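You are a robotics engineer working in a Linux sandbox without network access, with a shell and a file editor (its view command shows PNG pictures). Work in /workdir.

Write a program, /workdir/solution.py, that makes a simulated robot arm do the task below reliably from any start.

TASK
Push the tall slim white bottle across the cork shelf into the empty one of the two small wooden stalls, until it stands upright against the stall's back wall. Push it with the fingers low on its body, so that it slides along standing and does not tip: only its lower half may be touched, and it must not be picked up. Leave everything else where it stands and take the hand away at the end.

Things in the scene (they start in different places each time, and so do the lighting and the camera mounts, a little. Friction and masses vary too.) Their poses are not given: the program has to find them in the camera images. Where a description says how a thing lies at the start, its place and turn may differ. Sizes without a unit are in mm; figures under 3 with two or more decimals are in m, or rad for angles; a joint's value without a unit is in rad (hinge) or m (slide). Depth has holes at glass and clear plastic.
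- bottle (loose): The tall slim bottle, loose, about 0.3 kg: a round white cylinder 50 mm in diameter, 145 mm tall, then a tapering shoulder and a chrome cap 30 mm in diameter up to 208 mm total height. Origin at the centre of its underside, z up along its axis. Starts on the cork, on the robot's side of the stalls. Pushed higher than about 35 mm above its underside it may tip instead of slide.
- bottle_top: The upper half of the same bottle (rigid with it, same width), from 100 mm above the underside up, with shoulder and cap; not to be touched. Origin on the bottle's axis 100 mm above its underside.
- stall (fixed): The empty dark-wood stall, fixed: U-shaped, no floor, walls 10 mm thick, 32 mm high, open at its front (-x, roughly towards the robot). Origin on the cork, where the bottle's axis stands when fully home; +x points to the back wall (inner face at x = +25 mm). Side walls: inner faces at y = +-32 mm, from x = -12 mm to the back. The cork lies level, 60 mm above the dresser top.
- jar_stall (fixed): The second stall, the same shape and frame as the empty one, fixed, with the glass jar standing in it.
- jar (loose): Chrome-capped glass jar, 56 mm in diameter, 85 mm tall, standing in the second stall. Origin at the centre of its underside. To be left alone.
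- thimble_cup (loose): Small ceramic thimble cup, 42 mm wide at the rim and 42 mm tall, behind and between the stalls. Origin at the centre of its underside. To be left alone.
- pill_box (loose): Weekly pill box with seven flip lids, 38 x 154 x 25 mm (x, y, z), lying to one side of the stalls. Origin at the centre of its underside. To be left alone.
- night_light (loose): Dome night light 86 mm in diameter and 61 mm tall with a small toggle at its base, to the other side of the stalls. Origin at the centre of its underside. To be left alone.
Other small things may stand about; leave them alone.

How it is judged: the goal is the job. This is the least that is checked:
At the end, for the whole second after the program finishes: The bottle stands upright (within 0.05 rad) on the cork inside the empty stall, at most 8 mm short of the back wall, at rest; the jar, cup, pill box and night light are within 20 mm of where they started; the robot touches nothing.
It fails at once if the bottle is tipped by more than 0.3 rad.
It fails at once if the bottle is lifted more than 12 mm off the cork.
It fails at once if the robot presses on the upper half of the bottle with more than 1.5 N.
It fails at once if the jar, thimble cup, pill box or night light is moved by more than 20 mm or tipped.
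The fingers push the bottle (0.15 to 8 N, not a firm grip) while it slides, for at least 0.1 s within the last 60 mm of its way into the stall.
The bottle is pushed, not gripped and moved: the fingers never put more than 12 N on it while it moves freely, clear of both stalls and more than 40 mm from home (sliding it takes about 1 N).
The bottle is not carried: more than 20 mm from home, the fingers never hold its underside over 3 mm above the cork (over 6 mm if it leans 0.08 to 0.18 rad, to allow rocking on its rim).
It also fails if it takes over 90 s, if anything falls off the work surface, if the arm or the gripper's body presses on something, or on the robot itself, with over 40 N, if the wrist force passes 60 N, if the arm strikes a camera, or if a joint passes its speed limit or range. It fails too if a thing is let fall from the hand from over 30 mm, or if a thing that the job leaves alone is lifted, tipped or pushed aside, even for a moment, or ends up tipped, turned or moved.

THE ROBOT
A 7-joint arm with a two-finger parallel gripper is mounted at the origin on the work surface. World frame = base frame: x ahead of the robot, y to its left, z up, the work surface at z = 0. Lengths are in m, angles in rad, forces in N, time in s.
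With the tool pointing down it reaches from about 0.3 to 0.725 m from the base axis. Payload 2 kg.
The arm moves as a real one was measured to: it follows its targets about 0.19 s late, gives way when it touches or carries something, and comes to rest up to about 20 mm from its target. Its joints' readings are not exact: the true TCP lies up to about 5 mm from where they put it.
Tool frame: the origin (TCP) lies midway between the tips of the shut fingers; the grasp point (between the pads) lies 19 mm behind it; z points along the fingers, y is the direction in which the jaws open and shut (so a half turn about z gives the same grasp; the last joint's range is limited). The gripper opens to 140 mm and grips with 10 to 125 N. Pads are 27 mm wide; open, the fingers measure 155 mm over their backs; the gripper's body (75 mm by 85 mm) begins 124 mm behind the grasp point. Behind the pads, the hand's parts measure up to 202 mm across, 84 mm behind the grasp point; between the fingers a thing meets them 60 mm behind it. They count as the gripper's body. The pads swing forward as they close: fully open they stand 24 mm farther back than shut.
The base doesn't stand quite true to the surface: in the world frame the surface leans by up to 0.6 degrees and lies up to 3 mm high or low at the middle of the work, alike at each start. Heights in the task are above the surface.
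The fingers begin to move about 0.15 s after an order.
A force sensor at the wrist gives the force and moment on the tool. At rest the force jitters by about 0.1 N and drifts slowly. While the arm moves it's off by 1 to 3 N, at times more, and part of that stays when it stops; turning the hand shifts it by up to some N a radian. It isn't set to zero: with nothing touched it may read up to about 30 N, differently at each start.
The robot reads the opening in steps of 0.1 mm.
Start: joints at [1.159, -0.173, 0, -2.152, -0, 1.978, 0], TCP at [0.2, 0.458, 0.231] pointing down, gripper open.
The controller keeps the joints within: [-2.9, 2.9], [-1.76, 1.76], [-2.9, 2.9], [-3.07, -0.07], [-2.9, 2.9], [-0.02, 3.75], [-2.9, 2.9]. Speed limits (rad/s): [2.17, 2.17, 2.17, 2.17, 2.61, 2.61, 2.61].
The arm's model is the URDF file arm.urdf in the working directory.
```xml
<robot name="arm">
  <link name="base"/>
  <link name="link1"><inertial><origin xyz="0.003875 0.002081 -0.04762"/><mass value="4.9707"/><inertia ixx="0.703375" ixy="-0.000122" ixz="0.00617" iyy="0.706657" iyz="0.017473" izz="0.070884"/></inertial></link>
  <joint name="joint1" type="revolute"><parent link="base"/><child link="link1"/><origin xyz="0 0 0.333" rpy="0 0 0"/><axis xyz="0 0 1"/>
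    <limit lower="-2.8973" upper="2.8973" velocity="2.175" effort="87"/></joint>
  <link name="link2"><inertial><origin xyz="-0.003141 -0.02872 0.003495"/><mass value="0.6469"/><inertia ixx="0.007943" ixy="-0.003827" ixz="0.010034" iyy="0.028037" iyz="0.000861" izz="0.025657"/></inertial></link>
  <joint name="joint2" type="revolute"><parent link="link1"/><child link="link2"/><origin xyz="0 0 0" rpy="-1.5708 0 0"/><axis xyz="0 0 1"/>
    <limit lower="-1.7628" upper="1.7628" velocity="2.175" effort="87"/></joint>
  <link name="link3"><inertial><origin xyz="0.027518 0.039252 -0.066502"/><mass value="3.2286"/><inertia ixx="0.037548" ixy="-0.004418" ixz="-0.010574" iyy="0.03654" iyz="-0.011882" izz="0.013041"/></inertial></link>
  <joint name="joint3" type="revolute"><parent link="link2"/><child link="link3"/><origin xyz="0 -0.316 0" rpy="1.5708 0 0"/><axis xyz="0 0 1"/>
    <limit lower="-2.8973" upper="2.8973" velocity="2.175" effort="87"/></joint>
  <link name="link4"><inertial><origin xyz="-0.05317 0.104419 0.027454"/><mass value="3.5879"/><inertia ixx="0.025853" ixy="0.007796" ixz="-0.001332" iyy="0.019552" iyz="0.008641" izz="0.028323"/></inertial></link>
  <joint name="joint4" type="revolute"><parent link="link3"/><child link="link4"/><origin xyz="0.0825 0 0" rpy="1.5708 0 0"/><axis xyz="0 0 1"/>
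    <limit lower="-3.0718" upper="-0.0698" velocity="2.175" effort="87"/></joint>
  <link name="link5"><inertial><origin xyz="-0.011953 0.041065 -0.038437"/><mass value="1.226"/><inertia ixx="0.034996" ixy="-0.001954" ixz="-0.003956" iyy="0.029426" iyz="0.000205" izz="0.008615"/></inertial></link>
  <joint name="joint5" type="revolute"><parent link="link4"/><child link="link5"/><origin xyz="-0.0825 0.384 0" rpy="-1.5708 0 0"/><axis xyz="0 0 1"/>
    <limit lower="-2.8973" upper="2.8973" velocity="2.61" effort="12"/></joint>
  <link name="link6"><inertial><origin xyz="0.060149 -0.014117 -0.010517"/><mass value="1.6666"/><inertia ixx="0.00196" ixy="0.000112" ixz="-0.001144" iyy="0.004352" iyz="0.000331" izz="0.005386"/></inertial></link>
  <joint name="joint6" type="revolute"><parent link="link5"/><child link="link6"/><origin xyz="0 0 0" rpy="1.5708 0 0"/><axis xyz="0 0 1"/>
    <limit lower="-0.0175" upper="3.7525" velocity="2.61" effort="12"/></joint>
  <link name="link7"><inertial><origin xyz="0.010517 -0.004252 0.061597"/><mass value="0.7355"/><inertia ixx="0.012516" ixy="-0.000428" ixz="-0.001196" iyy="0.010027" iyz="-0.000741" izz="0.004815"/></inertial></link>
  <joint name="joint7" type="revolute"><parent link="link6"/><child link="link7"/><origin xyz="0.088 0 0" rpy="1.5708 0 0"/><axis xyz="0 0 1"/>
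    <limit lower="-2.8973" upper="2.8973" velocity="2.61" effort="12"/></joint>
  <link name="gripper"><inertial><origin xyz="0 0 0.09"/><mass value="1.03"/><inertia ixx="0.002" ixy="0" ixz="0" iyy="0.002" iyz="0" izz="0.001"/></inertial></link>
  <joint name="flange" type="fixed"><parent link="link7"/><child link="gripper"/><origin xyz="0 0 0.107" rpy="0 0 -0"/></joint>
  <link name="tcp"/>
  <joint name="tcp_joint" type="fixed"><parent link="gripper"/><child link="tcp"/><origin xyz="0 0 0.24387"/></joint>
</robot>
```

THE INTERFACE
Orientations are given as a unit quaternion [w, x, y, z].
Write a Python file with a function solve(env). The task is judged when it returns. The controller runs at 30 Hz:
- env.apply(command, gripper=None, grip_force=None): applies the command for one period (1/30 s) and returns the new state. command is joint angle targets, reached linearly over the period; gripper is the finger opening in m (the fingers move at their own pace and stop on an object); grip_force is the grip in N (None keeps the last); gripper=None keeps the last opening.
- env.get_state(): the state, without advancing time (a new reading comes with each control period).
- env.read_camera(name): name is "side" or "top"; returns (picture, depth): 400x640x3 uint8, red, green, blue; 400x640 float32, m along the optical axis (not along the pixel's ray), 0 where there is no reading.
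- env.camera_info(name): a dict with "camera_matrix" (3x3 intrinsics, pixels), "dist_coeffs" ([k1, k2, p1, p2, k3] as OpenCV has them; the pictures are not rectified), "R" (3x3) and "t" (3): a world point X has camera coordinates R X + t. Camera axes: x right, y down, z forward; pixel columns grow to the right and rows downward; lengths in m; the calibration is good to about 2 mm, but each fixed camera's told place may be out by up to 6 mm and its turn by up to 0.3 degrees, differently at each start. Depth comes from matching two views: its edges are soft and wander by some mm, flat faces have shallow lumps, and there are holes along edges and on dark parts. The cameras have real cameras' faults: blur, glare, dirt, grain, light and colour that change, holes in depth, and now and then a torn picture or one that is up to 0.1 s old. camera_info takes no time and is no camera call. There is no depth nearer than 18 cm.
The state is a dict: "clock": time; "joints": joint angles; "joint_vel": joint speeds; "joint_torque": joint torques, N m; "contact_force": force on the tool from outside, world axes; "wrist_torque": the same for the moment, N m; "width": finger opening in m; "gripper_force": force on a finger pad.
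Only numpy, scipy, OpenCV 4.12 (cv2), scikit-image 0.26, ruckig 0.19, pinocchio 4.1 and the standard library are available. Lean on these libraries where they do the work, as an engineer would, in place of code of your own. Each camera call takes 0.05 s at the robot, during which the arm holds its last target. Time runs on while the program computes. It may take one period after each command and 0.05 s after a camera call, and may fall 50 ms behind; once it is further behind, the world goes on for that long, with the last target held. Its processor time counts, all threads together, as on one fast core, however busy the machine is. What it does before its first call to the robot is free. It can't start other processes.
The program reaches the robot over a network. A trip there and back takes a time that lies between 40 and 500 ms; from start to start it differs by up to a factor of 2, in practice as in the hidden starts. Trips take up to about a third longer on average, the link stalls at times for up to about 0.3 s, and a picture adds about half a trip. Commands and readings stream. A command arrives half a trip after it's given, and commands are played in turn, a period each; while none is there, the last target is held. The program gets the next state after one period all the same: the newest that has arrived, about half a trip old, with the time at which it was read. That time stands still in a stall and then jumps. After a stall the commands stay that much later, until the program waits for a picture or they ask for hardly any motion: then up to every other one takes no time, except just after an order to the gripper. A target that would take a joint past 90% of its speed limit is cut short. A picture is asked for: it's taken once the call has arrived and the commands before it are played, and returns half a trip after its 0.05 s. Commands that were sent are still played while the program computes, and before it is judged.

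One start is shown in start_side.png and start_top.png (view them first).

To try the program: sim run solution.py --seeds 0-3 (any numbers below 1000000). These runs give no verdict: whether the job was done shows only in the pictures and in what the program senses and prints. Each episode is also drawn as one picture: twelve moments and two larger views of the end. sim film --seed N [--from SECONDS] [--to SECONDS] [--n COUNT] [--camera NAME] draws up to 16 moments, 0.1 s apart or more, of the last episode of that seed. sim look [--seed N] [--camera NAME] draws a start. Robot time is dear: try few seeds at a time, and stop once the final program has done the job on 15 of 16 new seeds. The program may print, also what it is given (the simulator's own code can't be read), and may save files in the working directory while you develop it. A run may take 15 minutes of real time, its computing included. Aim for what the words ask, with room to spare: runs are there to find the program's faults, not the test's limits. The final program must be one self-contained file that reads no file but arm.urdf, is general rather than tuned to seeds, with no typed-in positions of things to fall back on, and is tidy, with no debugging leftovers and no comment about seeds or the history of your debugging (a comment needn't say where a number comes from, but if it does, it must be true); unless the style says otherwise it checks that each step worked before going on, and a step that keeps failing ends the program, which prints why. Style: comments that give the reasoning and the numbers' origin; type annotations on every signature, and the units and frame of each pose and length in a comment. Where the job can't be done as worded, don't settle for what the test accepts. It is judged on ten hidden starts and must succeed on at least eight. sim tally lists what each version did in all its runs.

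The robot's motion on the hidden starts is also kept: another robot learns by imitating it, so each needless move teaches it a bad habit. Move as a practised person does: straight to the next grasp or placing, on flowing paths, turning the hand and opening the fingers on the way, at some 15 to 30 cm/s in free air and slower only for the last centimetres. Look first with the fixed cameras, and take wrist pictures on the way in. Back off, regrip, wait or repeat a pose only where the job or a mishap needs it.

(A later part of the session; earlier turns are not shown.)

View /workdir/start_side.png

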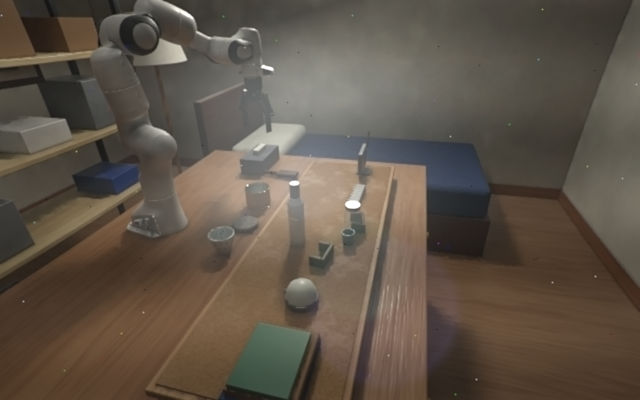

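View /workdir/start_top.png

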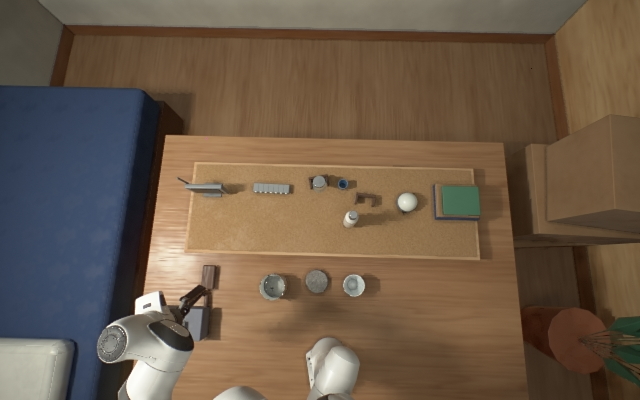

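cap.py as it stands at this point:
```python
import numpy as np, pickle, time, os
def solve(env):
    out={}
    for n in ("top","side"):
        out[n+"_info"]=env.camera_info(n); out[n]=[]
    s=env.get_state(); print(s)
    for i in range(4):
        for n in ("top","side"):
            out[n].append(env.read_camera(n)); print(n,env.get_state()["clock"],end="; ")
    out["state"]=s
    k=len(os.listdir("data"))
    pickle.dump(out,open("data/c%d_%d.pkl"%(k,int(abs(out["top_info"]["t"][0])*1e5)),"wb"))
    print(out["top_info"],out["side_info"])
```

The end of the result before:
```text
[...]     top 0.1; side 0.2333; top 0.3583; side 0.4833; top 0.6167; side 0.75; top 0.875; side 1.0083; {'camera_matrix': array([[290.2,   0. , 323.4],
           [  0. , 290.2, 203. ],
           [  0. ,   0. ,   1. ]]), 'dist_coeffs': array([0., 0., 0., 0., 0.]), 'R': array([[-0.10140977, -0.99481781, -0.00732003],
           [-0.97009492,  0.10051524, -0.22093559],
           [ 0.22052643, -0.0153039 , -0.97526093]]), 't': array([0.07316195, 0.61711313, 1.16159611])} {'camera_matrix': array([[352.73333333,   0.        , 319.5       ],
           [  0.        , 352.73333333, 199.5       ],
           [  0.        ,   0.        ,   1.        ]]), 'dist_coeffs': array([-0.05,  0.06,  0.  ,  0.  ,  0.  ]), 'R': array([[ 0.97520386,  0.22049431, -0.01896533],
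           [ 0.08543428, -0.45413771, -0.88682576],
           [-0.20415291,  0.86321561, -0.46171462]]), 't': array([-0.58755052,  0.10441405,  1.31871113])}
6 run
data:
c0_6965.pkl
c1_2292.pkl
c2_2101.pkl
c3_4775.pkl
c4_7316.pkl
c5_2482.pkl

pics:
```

```bash
cd /workdir; cat > v.py <<'E'
import numpy as np, pickle, glob, cv2
fs=sorted(glob.glob("data/c*.pkl"))
rows=[];rows2=[]
for f in fs:
    d=pickle.load(open(f,"rb"))
    im,dep=d["top"][0]
    c=cv2.resize(im[140:310,220:440,::-1],None,fx=3,fy=3,interpolation=cv2.INTER_CUBIC); rows.append(c)
    im,dep=d["side"][0]
    c=cv2.resize(im[150:320,190:410,::-1],None,fx=3,fy=3,interpolation=cv2.INTER_CUBIC); rows2.append(c)
g=lambda r:np.vstack([np.hstack(r[:3]),np.hstack(r[3:6])])
cv2.imwrite("pics/a.png",g(rows));cv2.imwrite("pics/b.png",g(rows2))
def cloud(dep,info):
    K=info["camera_matrix"];v,u=np.mgrid[:400,:640]
    n=cv2.undistortPoints(np.stack([u,v],-1).reshape(-1,1,2).astype(float),K,info["dist_coeffs"]).reshape(400,640,2)
    P=np.dstack([n*dep[...,None],dep]);return (P-info["t"])@info["R"]
out=[]
for f in fs[:3]:
    d=pickle.load(open(f,"rb"));r=[]
    for n,sl in(("top",np.s_[140:310,220:440]),("side",np.s_[150:320,190:410])):
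        dep=d[n][0][1];P=cloud(dep,d[n+"_info"]);print(n,-d[n+"_info"]["R"].T@d[n+"_info"]["t"])
        z=cv2.applyColorMap(np.clip((P[...,2]-0.0)/0.16*255,0,255).astype(np.uint8),cv2.COLORMAP_TURBO);z[dep==0]=0
        r.append(cv2.resize(z[sl],None,fx=3,fy=3,interpolation=cv2.INTER_NEAREST))
    out.append(np.vstack(r))
cv2.imwrite("pics/c.png",np.hstack(out))
E
python3 v.py
```

View /workdir/pics/a.png

View /workdir/pics/b.png

View /workdir/pics/c.png

```text
top [0.35136738 0.03358466 1.28400791]
side [ 0.84650084 -0.95418639  0.70668513]
top [0.35748798 0.00616434 1.25753744]
side [ 0.85072096 -0.97229916  0.67044309]
top [0.36439562 0.0167828  1.28487155]
side [ 0.83026619 -0.94844777  0.67120168]
```

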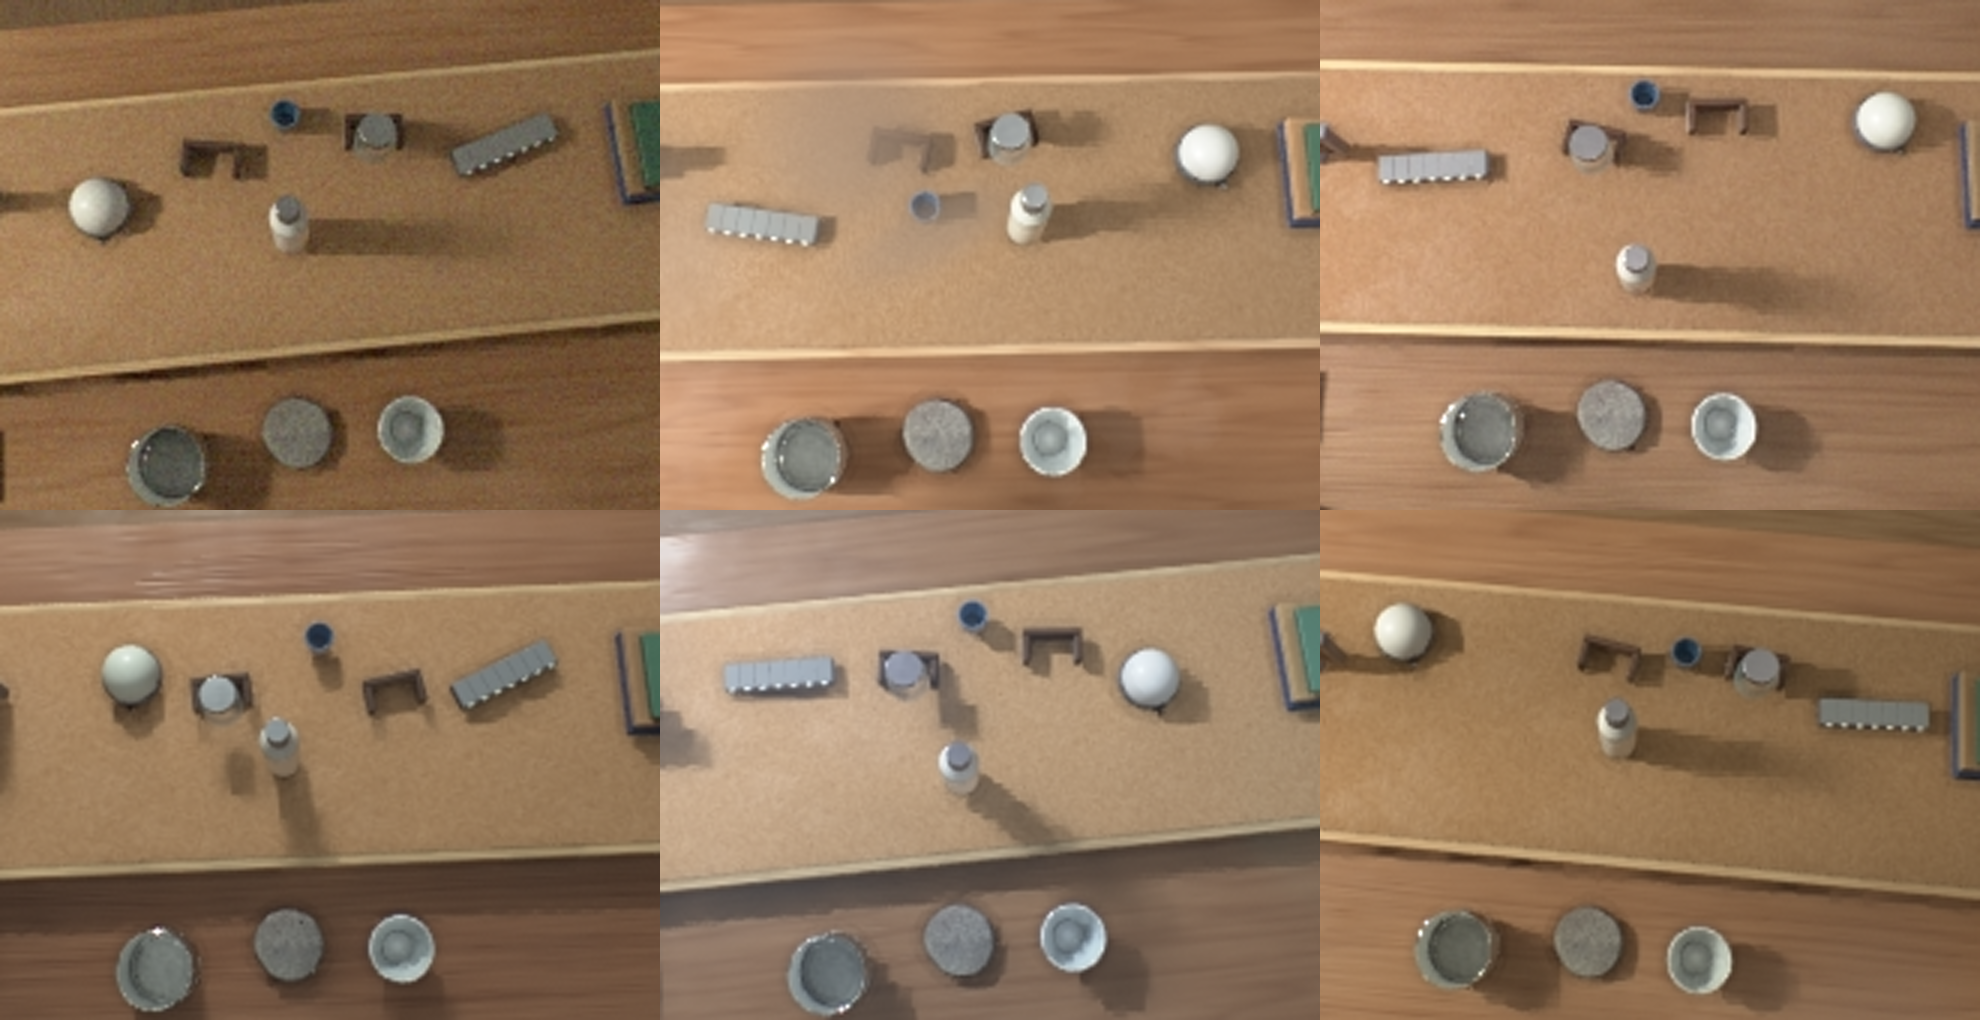

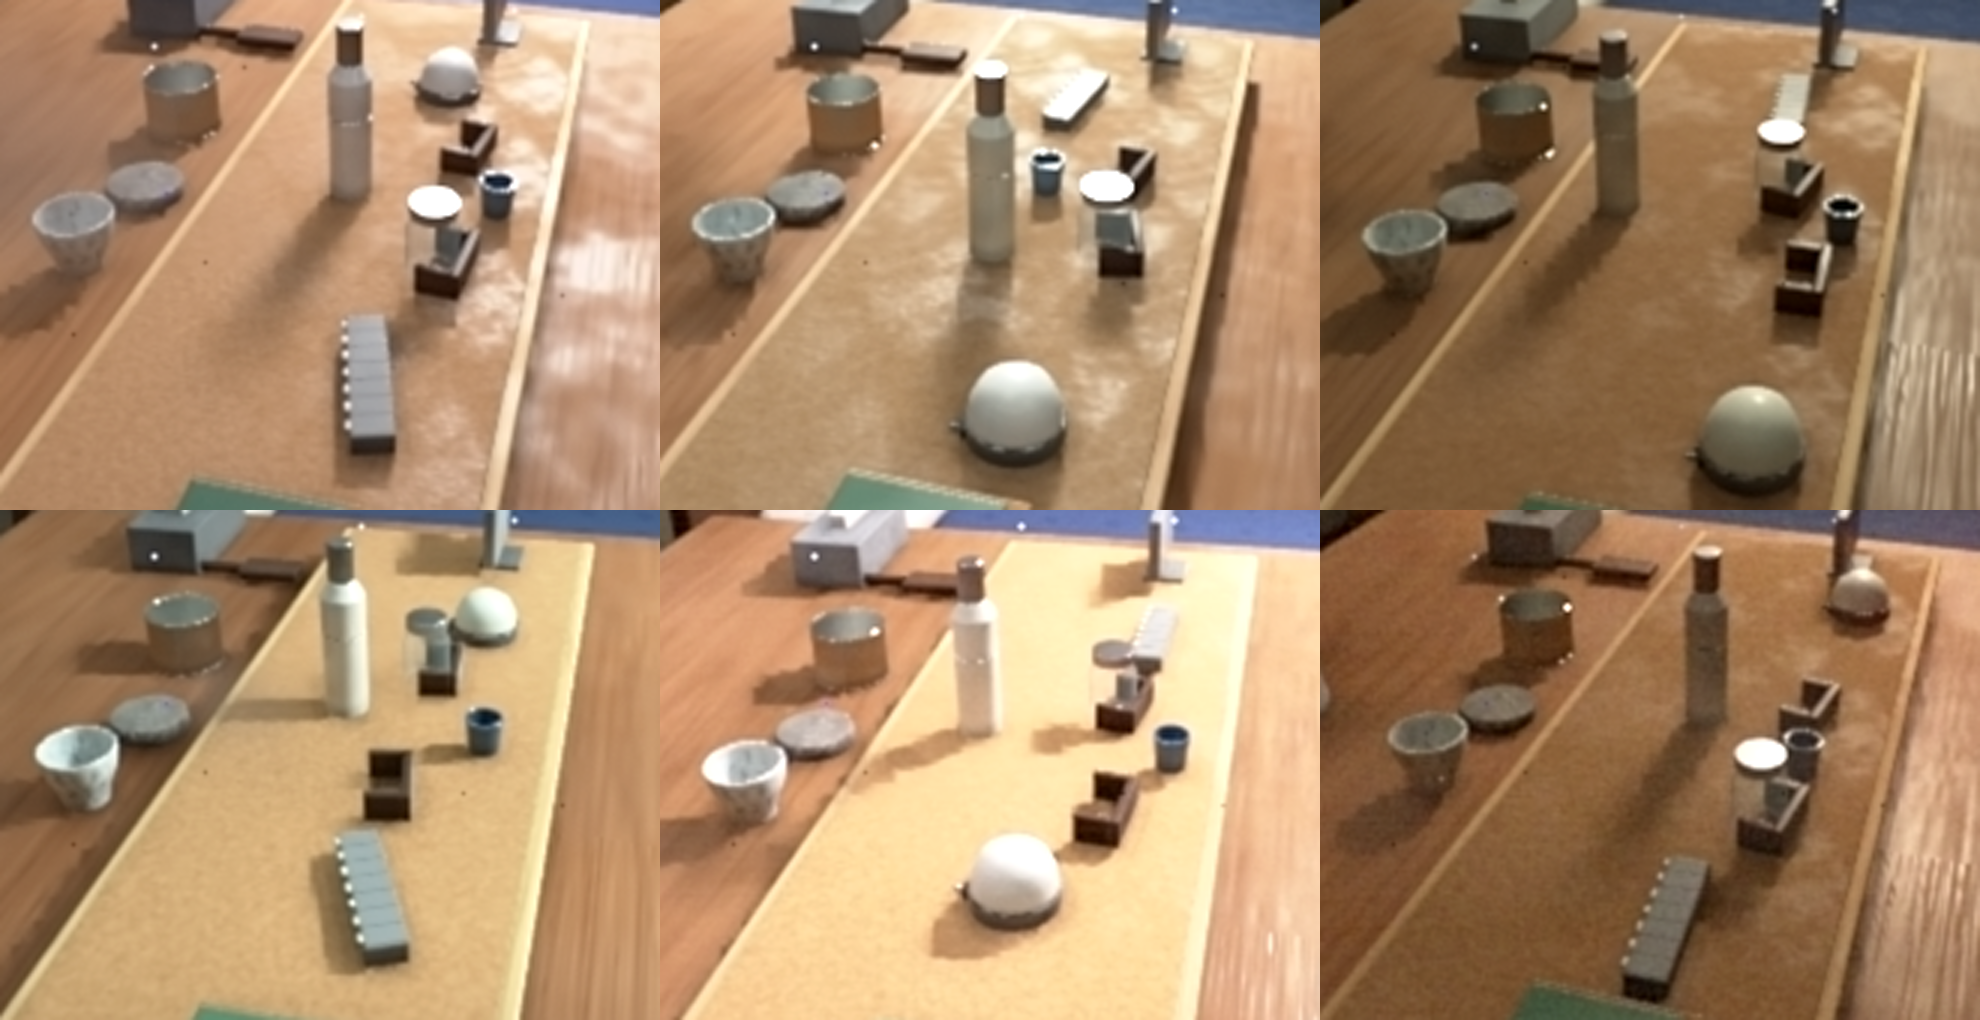

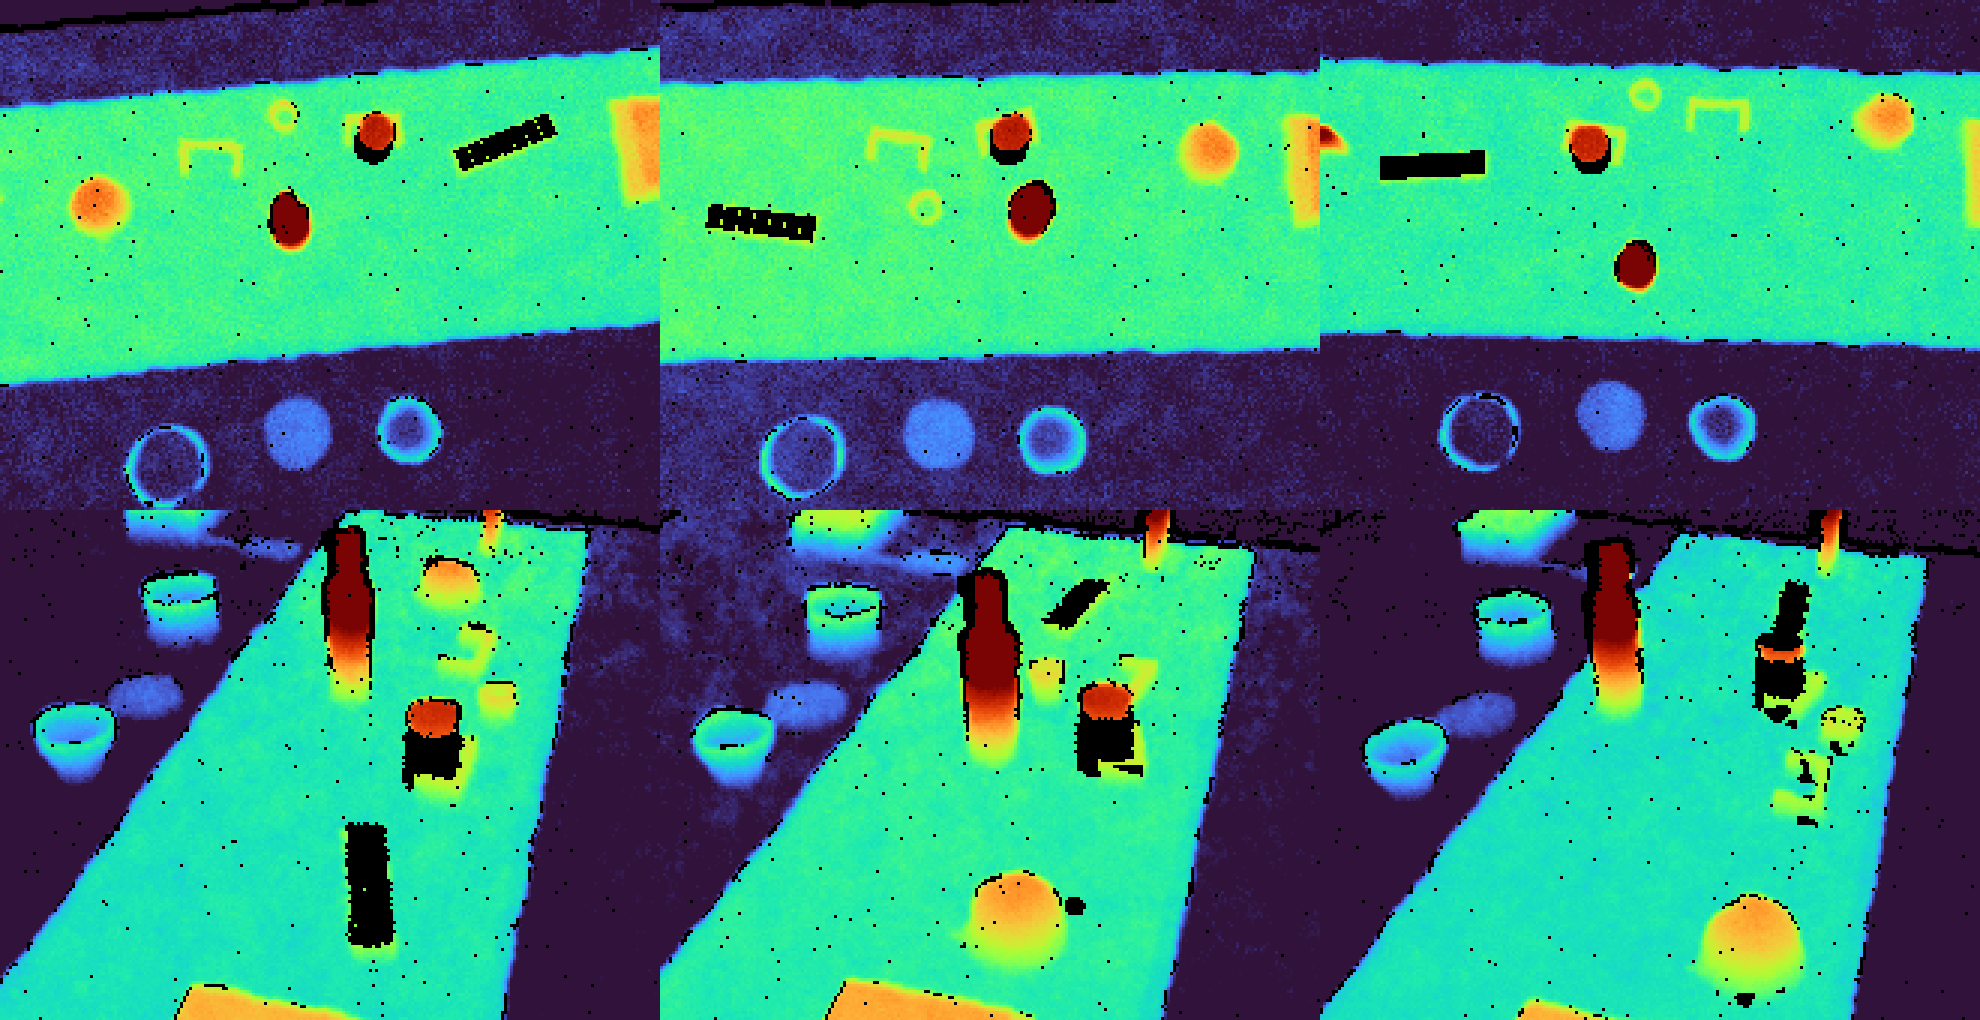

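```bash
cd /workdir; sed -i 's/range(4)/range(3)/; s/print(s)//; s/; print(n,env.*$//; /print(out/d' cap.py; sim run cap.py --seeds 6-23 | tail -2; cat > v2.py <<'E'
import numpy as np, pickle, glob, cv2
fs=sorted(glob.glob("data/c*.pkl"),key=lambda f:int(f[6:].split("_")[0]))
T=[]
for f in fs:
    d=pickle.load(open(f,"rb"));I=d["top_info"]
    xs=np.arange(0.80,0.36,-0.0015);ys=np.arange(0.36,-0.36,-0.0015)
    X,Y=np.meshgrid(xs,ys,indexing="ij");P=np.dstack([X,Y,X*0+0.075])@I["R"].T+I["t"];p=P@I["camera_matrix"].T
    im=cv2.remap(d["top"][0][0][...,::-1].copy(),(p[...,0]/p[...,2]).astype("f"),(p[...,1]/p[...,2]).astype("f"),cv2.INTER_CUBIC)
    for x in(.4,.5,.6,.7): cv2.putText(im,str(x),(0,int((.8-x)/.0015)),0,.4,(0,0,255));cv2.line(im,(0,int((.8-x)/.0015)),(40,int((.8-x)/.0015)),(0,0,255))
    cv2.putText(im,f[5:8],(200,15),0,.5,(255,255,255))
    T.append(im)
cv2.imwrite("pics/a.png",np.vstack([np.hstack(T[i:i+4]) for i in range(0,24,4)]))
E
python3 v2.py
```

View /workdir/pics/a.png

```text
  peaks (forces smoothed over 0.04 s; joint_speed as a share of its limit): {'wrist_N': 0.03, 'joint_speed': 0.0}
18 run
```

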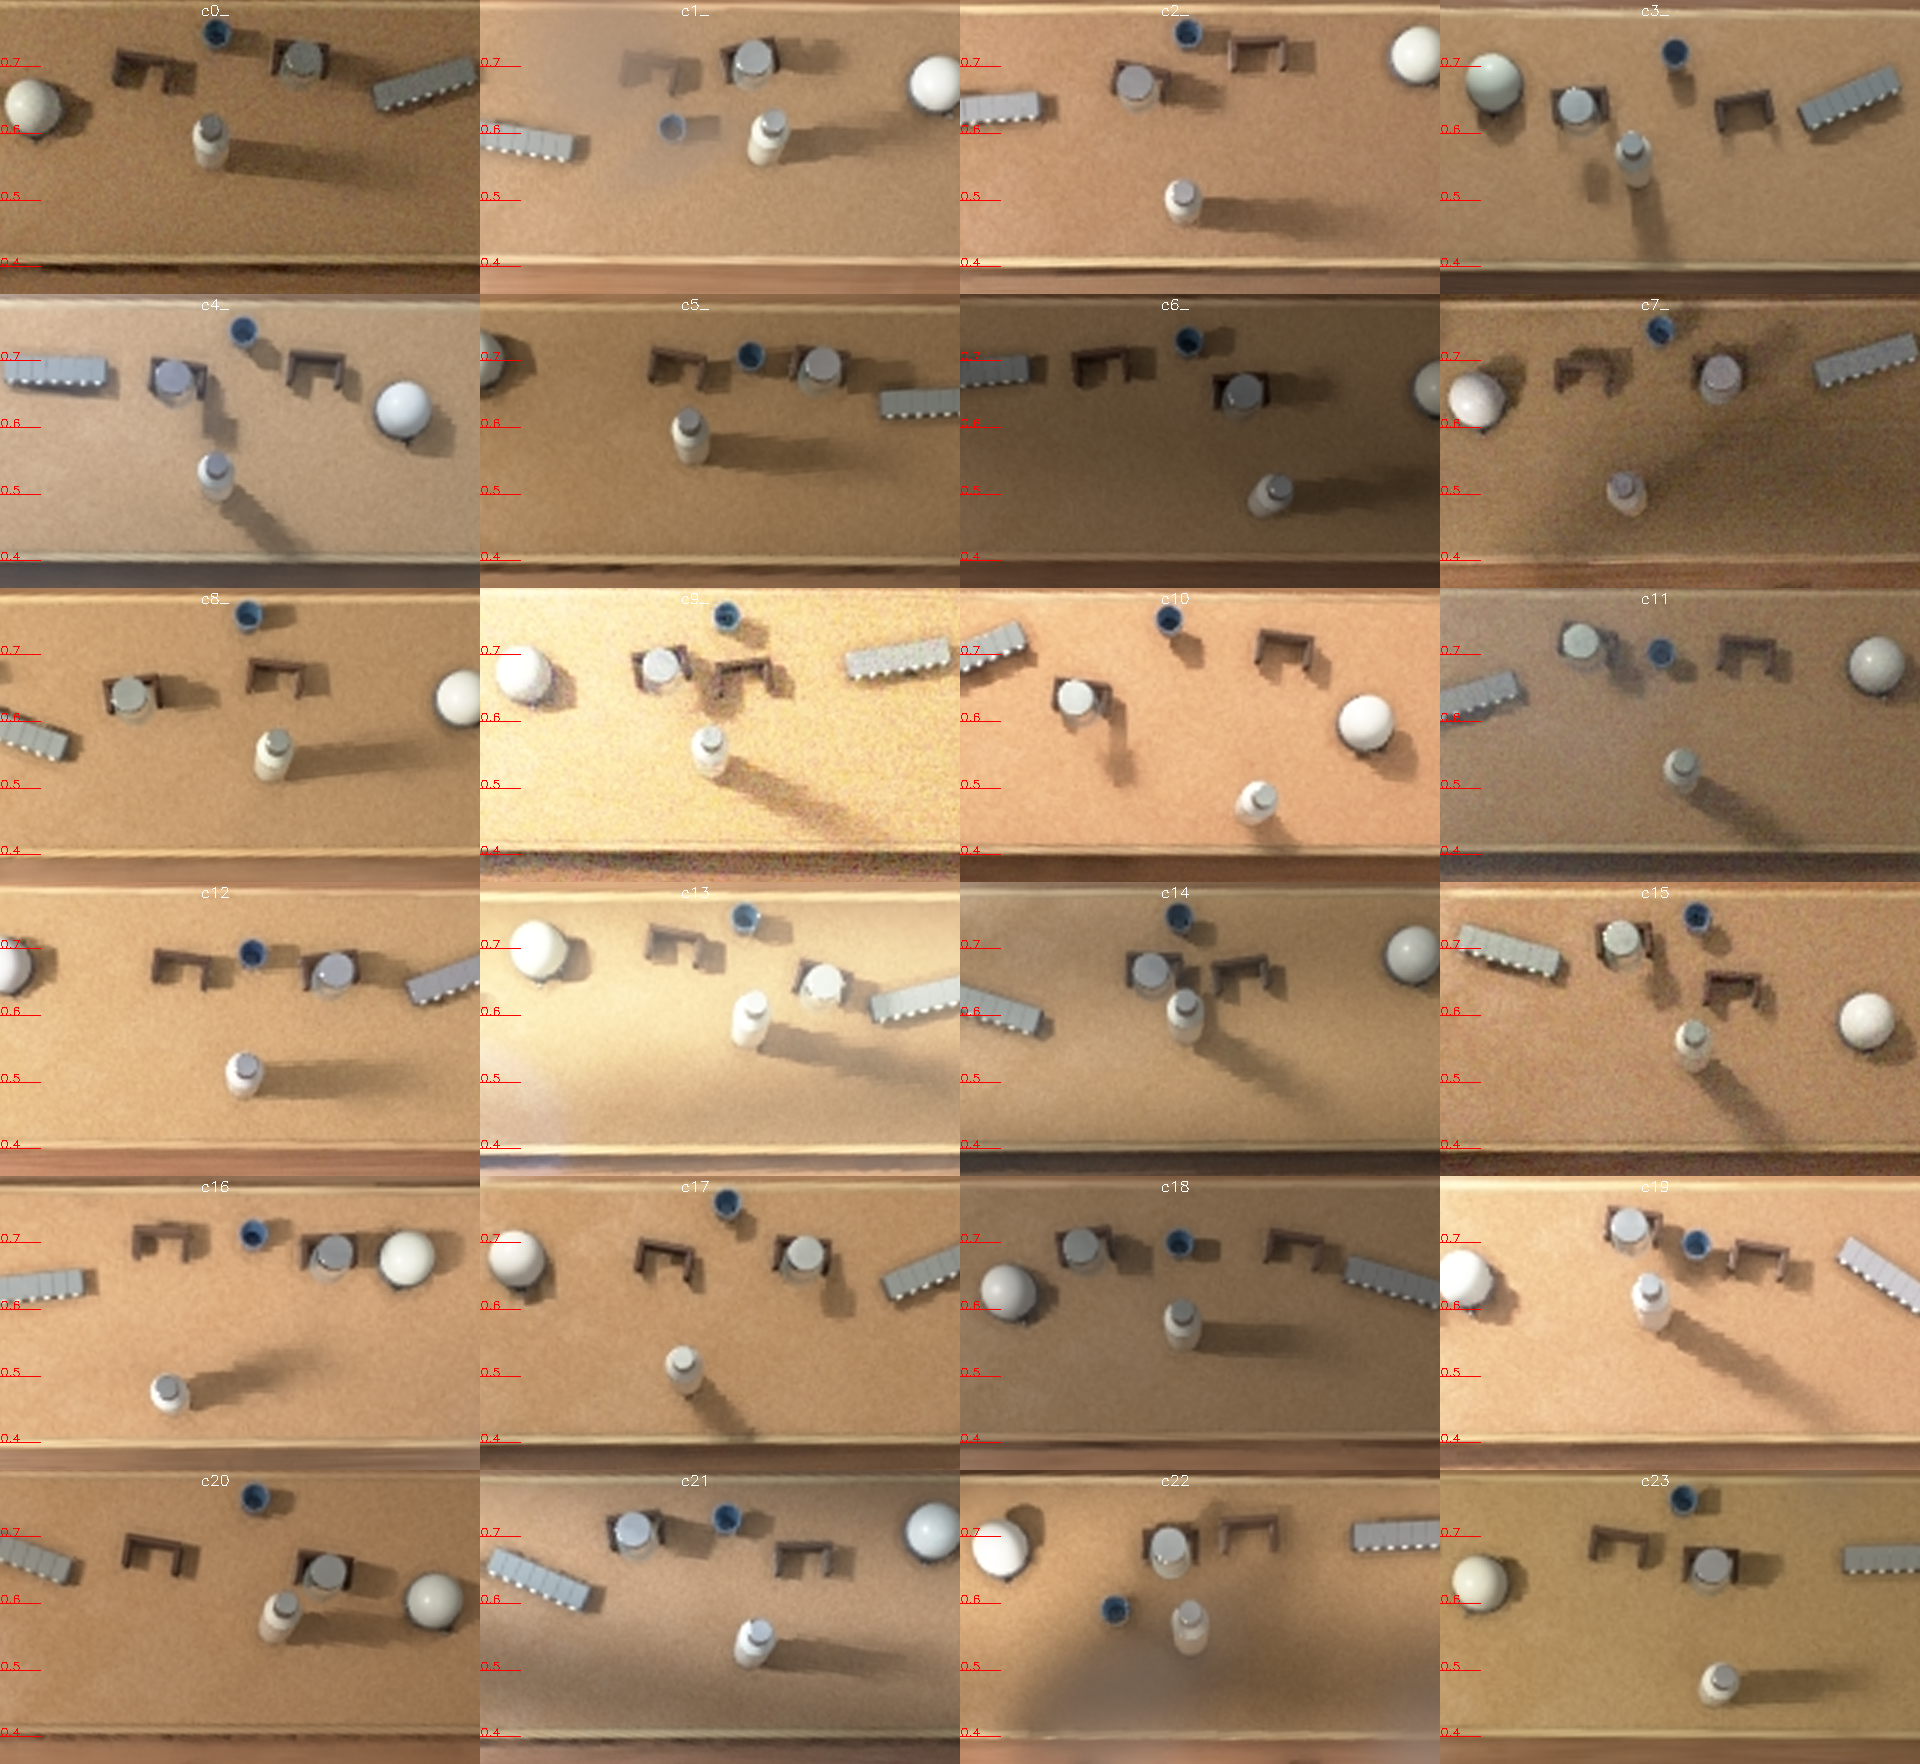

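```bash
cd /workdir; cat > v3.py <<'E'
import numpy as np, pickle, glob, cv2
np.set_printoptions(precision=2,suppress=True,linewidth=200)
fs=sorted(glob.glob("data/c*.pkl"),key=lambda f:int(f[6:].split("_")[0]))
def cloud(dep,info):
    K=info["camera_matrix"];v,u=np.mgrid[:400,:640]
    n=cv2.undistortPoints(np.stack([u,v],-1).reshape(-1,1,2).astype(float),K,info["dist_coeffs"]).reshape(400,640,2)
    P=np.dstack([n*dep[...,None],dep]);return (P-info["t"])@info["R"]
A=[];T=[]
for f in fs:
    d=pickle.load(open(f,"rb"));r=[]
    for n in("top","side"):
        P=cloud(d[n][0][1],d[n+"_info"]);m=(abs(P[...,2]-.06)<.02)&(abs(P[...,0]-.6)<.17)&(abs(P[...,1])<.4)
        p=P[m];M=np.c_[p[:,0]-.6,p[:,1],np.ones(len(p))];k=np.ones(len(p),bool)
        for i in range(4):
            c=np.linalg.lstsq(M[k],p[k,2],rcond=None)[0];e=p[:,2]-M@c;k=abs(e)<.005
        dd=(d[n][0][1]-d[n][1][1])[m&(d[n][1][1]>0)]
        r+=[*np.degrees(c[:2]),c[2]*1e3,e[k].std()*1e3,dd.std()*1e3/1.41]
    A.append(r);print(f[5:8],np.array(r))
print(np.mean(A,0),np.std(A,0))
for f in fs[:3]:
    d=pickle.load(open(f,"rb"));row=[]
    for i in range(3):
        im,dep=d["top"][i];P=cloud(dep,d["top_info"]);z=np.clip((P[...,2]-.055)/.045,0,1)*(dep>0)
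        sl=np.s_[160:230,270:370]
        u=cv2.resize(im[sl][...,::-1],None,fx=6,fy=6,interpolation=cv2.INTER_CUBIC);zz=cv2.resize(z[sl],None,fx=6,fy=6,interpolation=cv2.INTER_LINEAR)
        cs,_=cv2.findContours((zz>.5).astype(np.uint8),cv2.RETR_LIST,cv2.CHAIN_APPROX_NONE);cv2.drawContours(u,cs,-1,(0,255,0),1);row.append(u)
    T.append(np.hstack(row))
cv2.imwrite("pics/a.png",np.vstack(T))
d=pickle.load(open(fs[4],"rb"))
cv2.imwrite("pics/b.png",np.hstack([cv2.resize(d["side"][0][0][0:150,190:320,::-1],None,fx=6,fy=6,interpolation=cv2.INTER_CUBIC),cv2.resize(d["top"][0][0][250:400,90:240,::-1],None,fx=6,fy=6,interpolation=cv2.INTER_CUBIC)]))
E
python3 v3.py
```

View /workdir/pics/a.png

View /workdir/pics/b.png

```text
c0_ [ 0.32  0.3  61.96  2.31  2.66  0.44  0.44 56.06  2.01  3.2 ]
c1_ [ 0.16  0.31 63.73  2.27  2.56 -0.13  0.36 59.84  1.9   3.35]
c2_ [ 0.14  0.05 59.05  2.31  2.69  0.18 -0.12 52.61  1.88  3.3 ]
c3_ [ 0.05  0.54 54.89  2.31  2.69  0.06  0.24 55.9   1.94  3.15]
c4_ [ 0.13  0.28 56.09  2.3   2.66  0.26  0.48 60.54  1.96  3.34]
c5_ [ 0.1   0.18 51.61  2.34  2.73  0.12  0.41 57.87  2.02  3.46]
c6_ [ 0.17  0.22 63.53  2.28  2.59  0.03  0.04 54.03  1.99  3.47]
c7_ [ 0.17  0.02 61.2   2.28  2.6   0.15  0.13 55.88  2.04  3.36]
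c8_ [ 0.24  0.16 56.64  2.31  2.67  0.08  0.27 58.71  1.97  3.28]
c9_ [ 0.21  0.23 58.23  2.3   2.66 -0.14  0.53 58.42  2.02  3.25]
c10 [ 0.23  0.42 54.15  2.29  2.67  0.12  0.12 58.89  1.97  3.26]
c11 [ 0.31  0.22 59.62  2.3   2.65 -0.17  0.28 62.29  2.01  3.36]
c12 [-0.    0.43 50.61  2.31  2.7  -0.16  0.45 62.01  2.    3.4 ]
c13 [-0.08  0.18 60.27  2.34  2.65  0.13  0.28 63.43  1.98  3.41]
c14 [ 0.02  0.22 59.07  2.27  2.66  0.25  0.16 54.07  2.04  3.34]
c15 [ 0.11  0.   58.54  2.31  2.64  0.31  0.23 58.81  1.94  3.42]
c16 [ 0.    0.37 55.76  2.3   2.62  0.02  0.11 61.16  1.91  3.38]
c17 [-0.04  0.34 62.    2.27  2.66  0.03  0.33 56.61  2.01  3.41]
c18 [ 0.19  0.32 55.44  2.28  2.66  0.19  0.23 58.35  1.96  3.36]
c19 [ 0.15  0.45 58.36  2.33  2.67  0.08  0.52 63.06  1.99  3.3 ]
c20 [ 0.36  0.48 62.64  2.25  2.56 -0.11  0.27 55.77  1.96  3.33]
c21 [ 0.02 -0.   66.36  2.3   2.66  0.12  0.17 53.72  1.96  3.25]
c22 [ 0.21  0.32 60.3   2.3   2.58 -0.11  0.37 64.16  1.93  3.19]
c23 [ 0.09  0.2  59.89  2.31  2.66 -0.06  0.19 58.48  1.96  3.59]
[ 0.14  0.26 58.75  2.3   2.65  0.07  0.27 58.36  1.97  3.34] [0.11 0.15 3.76 0.02 0.04 0.16 0.16 3.2  0.04 0.1 ]
```

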